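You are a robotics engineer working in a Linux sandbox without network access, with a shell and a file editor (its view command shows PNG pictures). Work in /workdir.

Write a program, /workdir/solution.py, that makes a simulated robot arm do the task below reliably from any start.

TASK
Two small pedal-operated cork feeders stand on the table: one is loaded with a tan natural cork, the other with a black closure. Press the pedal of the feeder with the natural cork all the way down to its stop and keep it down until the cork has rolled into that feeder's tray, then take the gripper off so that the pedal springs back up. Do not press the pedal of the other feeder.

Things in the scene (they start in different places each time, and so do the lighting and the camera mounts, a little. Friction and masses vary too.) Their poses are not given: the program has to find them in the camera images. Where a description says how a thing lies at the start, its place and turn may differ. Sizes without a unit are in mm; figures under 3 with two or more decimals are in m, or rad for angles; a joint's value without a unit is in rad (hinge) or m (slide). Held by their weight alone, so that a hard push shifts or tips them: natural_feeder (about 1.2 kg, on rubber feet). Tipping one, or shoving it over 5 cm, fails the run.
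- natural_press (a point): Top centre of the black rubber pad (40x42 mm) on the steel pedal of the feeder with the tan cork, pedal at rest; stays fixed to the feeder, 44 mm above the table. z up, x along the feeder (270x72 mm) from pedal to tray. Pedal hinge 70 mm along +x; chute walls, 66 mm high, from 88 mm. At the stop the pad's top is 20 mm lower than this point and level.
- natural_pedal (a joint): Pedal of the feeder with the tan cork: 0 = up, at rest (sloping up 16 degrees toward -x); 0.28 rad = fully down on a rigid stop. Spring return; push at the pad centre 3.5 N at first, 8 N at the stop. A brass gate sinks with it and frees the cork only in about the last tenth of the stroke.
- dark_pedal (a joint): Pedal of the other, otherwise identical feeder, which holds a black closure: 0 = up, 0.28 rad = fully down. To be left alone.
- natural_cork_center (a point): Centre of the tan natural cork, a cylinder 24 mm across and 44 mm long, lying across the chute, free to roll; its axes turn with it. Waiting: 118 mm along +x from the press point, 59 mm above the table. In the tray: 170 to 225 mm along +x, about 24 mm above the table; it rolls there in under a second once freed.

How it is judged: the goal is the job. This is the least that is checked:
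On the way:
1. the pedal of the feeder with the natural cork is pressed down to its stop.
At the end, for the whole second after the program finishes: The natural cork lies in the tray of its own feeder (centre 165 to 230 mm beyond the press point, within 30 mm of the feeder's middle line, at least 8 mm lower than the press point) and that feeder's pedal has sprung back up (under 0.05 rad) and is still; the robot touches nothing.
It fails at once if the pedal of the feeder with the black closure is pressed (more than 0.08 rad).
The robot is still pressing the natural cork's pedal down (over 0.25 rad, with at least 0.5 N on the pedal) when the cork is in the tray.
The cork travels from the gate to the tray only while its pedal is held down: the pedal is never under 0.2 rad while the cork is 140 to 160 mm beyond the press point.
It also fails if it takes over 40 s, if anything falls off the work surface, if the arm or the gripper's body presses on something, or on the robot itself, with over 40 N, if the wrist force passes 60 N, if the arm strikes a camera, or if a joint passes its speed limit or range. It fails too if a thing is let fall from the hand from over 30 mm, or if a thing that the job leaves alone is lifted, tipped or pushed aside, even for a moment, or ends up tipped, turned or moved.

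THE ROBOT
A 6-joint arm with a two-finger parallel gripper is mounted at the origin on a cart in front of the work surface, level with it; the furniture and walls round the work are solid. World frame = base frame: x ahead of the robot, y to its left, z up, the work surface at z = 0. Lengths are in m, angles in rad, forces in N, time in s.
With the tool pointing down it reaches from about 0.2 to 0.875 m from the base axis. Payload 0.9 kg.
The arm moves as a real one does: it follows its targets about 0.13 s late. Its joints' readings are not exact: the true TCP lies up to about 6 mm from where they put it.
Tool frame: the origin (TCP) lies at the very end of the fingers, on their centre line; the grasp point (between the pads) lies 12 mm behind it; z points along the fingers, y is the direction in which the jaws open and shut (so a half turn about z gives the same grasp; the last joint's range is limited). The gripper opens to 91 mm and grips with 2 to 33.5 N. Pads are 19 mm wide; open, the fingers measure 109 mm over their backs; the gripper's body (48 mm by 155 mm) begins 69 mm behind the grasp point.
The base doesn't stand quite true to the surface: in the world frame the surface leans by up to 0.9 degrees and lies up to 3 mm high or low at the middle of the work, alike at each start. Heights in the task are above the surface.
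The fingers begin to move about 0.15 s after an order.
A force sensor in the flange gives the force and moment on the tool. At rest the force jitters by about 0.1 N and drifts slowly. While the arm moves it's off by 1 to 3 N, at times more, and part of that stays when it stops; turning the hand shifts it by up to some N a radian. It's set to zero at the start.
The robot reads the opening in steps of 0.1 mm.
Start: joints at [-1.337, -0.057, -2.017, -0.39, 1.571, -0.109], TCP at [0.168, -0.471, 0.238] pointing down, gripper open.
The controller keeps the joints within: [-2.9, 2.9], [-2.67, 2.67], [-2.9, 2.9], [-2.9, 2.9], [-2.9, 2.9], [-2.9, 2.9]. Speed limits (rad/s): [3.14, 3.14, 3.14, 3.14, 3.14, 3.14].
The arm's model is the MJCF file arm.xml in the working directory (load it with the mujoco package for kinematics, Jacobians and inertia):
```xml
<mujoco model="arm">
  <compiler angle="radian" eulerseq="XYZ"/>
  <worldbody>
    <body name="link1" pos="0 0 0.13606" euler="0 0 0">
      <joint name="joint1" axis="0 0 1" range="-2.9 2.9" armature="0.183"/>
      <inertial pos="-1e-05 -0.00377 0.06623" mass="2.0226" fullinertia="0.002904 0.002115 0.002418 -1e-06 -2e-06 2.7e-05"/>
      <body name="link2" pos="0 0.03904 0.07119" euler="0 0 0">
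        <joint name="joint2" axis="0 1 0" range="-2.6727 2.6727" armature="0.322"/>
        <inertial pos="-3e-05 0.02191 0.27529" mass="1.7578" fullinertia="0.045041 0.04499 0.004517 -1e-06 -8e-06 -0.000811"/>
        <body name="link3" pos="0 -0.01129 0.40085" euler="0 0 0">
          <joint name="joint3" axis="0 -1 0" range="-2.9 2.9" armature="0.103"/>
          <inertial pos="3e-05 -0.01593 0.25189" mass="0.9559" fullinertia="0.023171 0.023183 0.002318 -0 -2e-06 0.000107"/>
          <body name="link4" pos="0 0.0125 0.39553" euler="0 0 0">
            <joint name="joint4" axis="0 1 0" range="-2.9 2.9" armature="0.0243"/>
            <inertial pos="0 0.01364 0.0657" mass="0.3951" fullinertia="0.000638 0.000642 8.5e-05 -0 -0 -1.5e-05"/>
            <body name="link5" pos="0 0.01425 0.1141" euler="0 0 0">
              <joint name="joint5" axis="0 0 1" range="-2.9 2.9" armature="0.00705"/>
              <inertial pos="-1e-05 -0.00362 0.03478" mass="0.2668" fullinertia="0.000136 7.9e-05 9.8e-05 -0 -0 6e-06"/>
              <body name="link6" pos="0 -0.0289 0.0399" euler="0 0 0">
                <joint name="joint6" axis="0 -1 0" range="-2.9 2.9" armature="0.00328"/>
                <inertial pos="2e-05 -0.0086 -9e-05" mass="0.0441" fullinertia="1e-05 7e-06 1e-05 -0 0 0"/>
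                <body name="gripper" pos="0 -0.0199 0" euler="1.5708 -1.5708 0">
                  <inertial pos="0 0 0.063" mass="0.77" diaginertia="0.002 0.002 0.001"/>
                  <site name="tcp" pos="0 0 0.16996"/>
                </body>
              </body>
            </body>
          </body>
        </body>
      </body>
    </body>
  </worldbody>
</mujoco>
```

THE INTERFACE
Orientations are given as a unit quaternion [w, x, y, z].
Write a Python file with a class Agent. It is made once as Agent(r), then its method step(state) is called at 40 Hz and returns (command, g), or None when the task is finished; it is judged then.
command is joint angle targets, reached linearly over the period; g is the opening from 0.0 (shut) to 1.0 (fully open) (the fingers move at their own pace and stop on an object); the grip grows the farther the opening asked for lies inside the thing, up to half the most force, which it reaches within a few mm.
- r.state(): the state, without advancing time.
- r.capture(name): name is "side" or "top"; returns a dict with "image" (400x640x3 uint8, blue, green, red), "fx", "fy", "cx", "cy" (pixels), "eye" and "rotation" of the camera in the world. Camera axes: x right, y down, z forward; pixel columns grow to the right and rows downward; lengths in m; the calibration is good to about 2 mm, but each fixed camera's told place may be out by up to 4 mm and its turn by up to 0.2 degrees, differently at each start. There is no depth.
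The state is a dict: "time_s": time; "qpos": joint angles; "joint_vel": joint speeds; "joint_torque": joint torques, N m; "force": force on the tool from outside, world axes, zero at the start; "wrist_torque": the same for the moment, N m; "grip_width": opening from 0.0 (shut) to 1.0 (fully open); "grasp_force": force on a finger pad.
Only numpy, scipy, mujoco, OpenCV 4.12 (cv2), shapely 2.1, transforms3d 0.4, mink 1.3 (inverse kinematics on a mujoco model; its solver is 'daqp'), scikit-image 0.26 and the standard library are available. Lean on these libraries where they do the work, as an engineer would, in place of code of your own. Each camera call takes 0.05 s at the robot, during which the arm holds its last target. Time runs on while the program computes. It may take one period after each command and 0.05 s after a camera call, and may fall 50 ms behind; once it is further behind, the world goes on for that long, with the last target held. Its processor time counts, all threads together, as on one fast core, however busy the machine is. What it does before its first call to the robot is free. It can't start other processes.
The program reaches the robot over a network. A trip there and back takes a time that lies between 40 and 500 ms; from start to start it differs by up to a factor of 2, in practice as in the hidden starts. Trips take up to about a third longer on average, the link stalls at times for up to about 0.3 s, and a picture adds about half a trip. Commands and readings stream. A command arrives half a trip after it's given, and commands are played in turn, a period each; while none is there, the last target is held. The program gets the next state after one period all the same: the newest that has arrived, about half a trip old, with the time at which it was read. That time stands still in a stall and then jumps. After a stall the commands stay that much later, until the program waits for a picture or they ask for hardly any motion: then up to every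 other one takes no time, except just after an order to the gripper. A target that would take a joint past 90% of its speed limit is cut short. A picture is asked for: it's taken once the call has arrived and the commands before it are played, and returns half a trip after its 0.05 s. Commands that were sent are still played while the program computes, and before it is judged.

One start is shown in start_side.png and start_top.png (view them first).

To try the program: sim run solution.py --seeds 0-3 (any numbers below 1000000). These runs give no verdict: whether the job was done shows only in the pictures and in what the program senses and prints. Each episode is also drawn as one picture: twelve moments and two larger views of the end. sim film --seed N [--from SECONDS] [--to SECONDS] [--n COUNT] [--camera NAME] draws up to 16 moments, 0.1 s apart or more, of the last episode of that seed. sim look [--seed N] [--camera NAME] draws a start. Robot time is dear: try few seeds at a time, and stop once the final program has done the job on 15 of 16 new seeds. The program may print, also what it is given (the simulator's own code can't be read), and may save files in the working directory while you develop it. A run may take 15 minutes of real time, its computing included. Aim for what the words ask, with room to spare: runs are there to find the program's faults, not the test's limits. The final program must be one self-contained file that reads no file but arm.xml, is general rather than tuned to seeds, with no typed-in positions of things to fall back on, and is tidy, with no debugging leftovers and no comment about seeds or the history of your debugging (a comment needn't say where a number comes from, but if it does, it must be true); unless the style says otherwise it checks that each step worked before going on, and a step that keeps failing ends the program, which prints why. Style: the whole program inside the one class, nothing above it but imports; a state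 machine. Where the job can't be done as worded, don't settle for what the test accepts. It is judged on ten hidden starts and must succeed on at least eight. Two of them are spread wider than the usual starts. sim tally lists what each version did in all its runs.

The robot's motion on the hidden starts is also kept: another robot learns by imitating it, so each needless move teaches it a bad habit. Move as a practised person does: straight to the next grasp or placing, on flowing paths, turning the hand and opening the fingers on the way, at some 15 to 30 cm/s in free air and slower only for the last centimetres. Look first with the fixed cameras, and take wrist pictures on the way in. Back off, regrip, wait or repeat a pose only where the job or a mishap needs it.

View /workdir/start_side.png

View /workdir/start_top.png

```bash
cd /workdir; ls -la; cat arm.xml; sim --help; nproc
```

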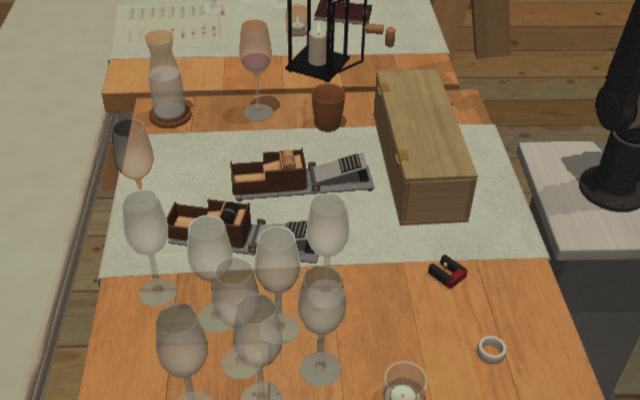

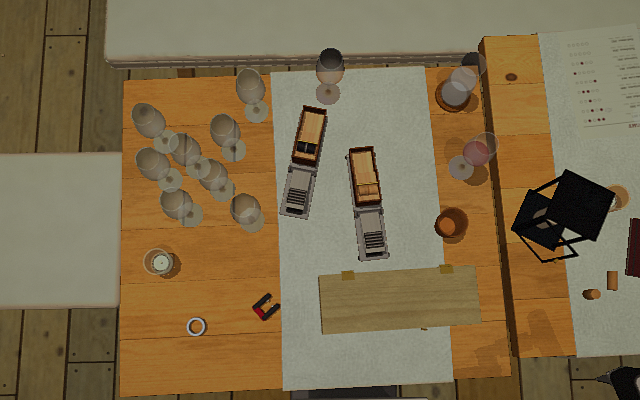

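```text
total 716
drwxr-xr-x  3 agent agent   4096 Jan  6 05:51 .
drwxr-xr-x 23 root  root    4096 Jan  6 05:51 ..
-rw-r--r--  1 agent agent   2070 Jan  1  1970 arm.xml
drwxr-xr-x  2 agent agent   4096 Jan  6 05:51 pics
-rw-r--r--  1 agent agent 338090 Jan  1  1970 start_side.png
-rw-r--r--  1 agent agent 376741 Jan  1  1970 start_top.png
<mujoco model="arm">
  <compiler angle="radian" eulerseq="XYZ"/>
  <worldbody>
    <body name="link1" pos="0 0 0.13606" euler="0 0 0">
      <joint name="joint1" axis="0 0 1" range="-2.9 2.9" armature="0.183"/>
      <inertial pos="-1e-05 -0.00377 0.06623" mass="2.0226" fullinertia="0.002904 0.002115 0.002418 -1e-06 -2e-06 2.7e-05"/>
      <body name="link2" pos="0 0.03904 0.07119" euler="0 0 0">
        <joint name="joint2" axis="0 1 0" range="-2.6727 2.6727" armature="0.322"/>
        <inertial pos="-3e-05 0.02191 0.27529" mass="1.7578" fullinertia="0.045041 0.04499 0.004517 -1e-06 -8e-06 -0.000811"/>
        <body name="link3" pos="0 -0.01129 0.40085" euler="0 0 0">
          <joint name="joint3" axis="0 -1 0" range="-2.9 2.9" armature="0.103"/>
          <inertial pos="3e-05 -0.01593 0.25189" mass="0.9559" fullinertia="0.023171 0.023183 0.002318 -0 -2e-06 0.000107"/>
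          <body name="link4" pos="0 0.0125 0.39553" euler="0 0 0">
            <joint name="joint4" axis="0 1 0" range="-2.9 2.9" armature="0.0243"/>
            <inertial pos="0 0.01364 0.0657" mass="0.3951" fullinertia="0.000638 0.000642 8.5e-05 -0 -0 -1.5e-05"/>
            <body name="link5" pos="0 0.01425 0.1141" euler="0 0 0">
              <joint name="joint5" axis="0 0 1" range="-2.9 2.9" armature="0.00705"/>
              <inertial pos="-1e-05 -0.00362 0.03478" mass="0.2668" fullinertia="0.000136 7.9e-05 9.8e-05 -0 -0 6e-06"/>
              <body name="link6" pos="0 -0.0289 0.0399" euler="0 0 0">
                <joint name="joint6" axis="0 -1 0" range="-2.9 2.9" armature="0.00328"/>
                <inertial pos="2e-05 -0.0086 -9e-05" mass="0.0441" fullinertia="1e-05 7e-06 1e-05 -0 0 0"/>
                <body name="gripper" pos="0 -0.0199 0" euler="1.5708 -1.5708 0">
                  <inertial pos="0 0 0.063" mass="0.77" diaginertia="0.002 0.002 0.001"/>
                  <site name="tcp" pos="0 0 0.16996"/>
                </body>
              </body>
            </body>
          </body>
        </body>
      </body>
    </body>
  </worldbody>
</mujoco>usage: sim [-h] {run,look,film,tally} ...

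positional arguments:
  {run,look,film,tally}

options:
  -h, --help            show this help message and exit
4
```

```bash
cd /workdir; for c in run look film tally; do sim $c --help; done; ls pics; sim look --seed 1; sim look --seed 2 --camera top; ls -la . pics
```

```text
usage: sim run [-h] [--seeds SEEDS] [--film] program

positional arguments:
  program

options:
  -h, --help     show this help message and exit
  --seeds SEEDS
  --film
usage: sim look [-h] [--seed SEED] [--camera CAMERA]

options:
  -h, --help       show this help message and exit
  --seed SEED
  --camera CAMERA
usage: sim film [-h] [--seed SEED] [--from START] [--to STOP] [--n N]
                [--camera CAMERA]

options:
  -h, --help       show this help message and exit
  --seed SEED
  --from START
  --to STOP
  --n N
  --camera CAMERA
usage: sim tally [-h] [program]

positional arguments:
  program

options:
  -h, --help  show this help message and exit
picture: /workdir/pics/look_1.png
picture: /workdir/pics/look_2.png
.:
total 716
drwxr-xr-x  3 agent agent   4096 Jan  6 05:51 .
drwxr-xr-x 23 root  root    4096 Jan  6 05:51 ..
-rw-r--r--  1 agent agent   2070 Jan  1  1970 arm.xml
drwxr-xr-x  2 agent agent   4096 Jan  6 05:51 pics
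-rw-r--r--  1 agent agent 338090 Jan  1  1970 start_side.png
-rw-r--r--  1 agent agent 376741 Jan  1  1970 start_top.png

pics:
total 712
drwxr-xr-x 2 agent agent   4096 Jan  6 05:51 .
drwxr-xr-x 3 agent agent   4096 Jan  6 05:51 ..
-rw-r--r-- 1 agent agent 335456 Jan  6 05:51 look_1.png
-rw-r--r-- 1 agent agent 383027 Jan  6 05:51 look_2.png
```

View /workdir/pics/look_1.png

View /workdir/pics/look_2.png

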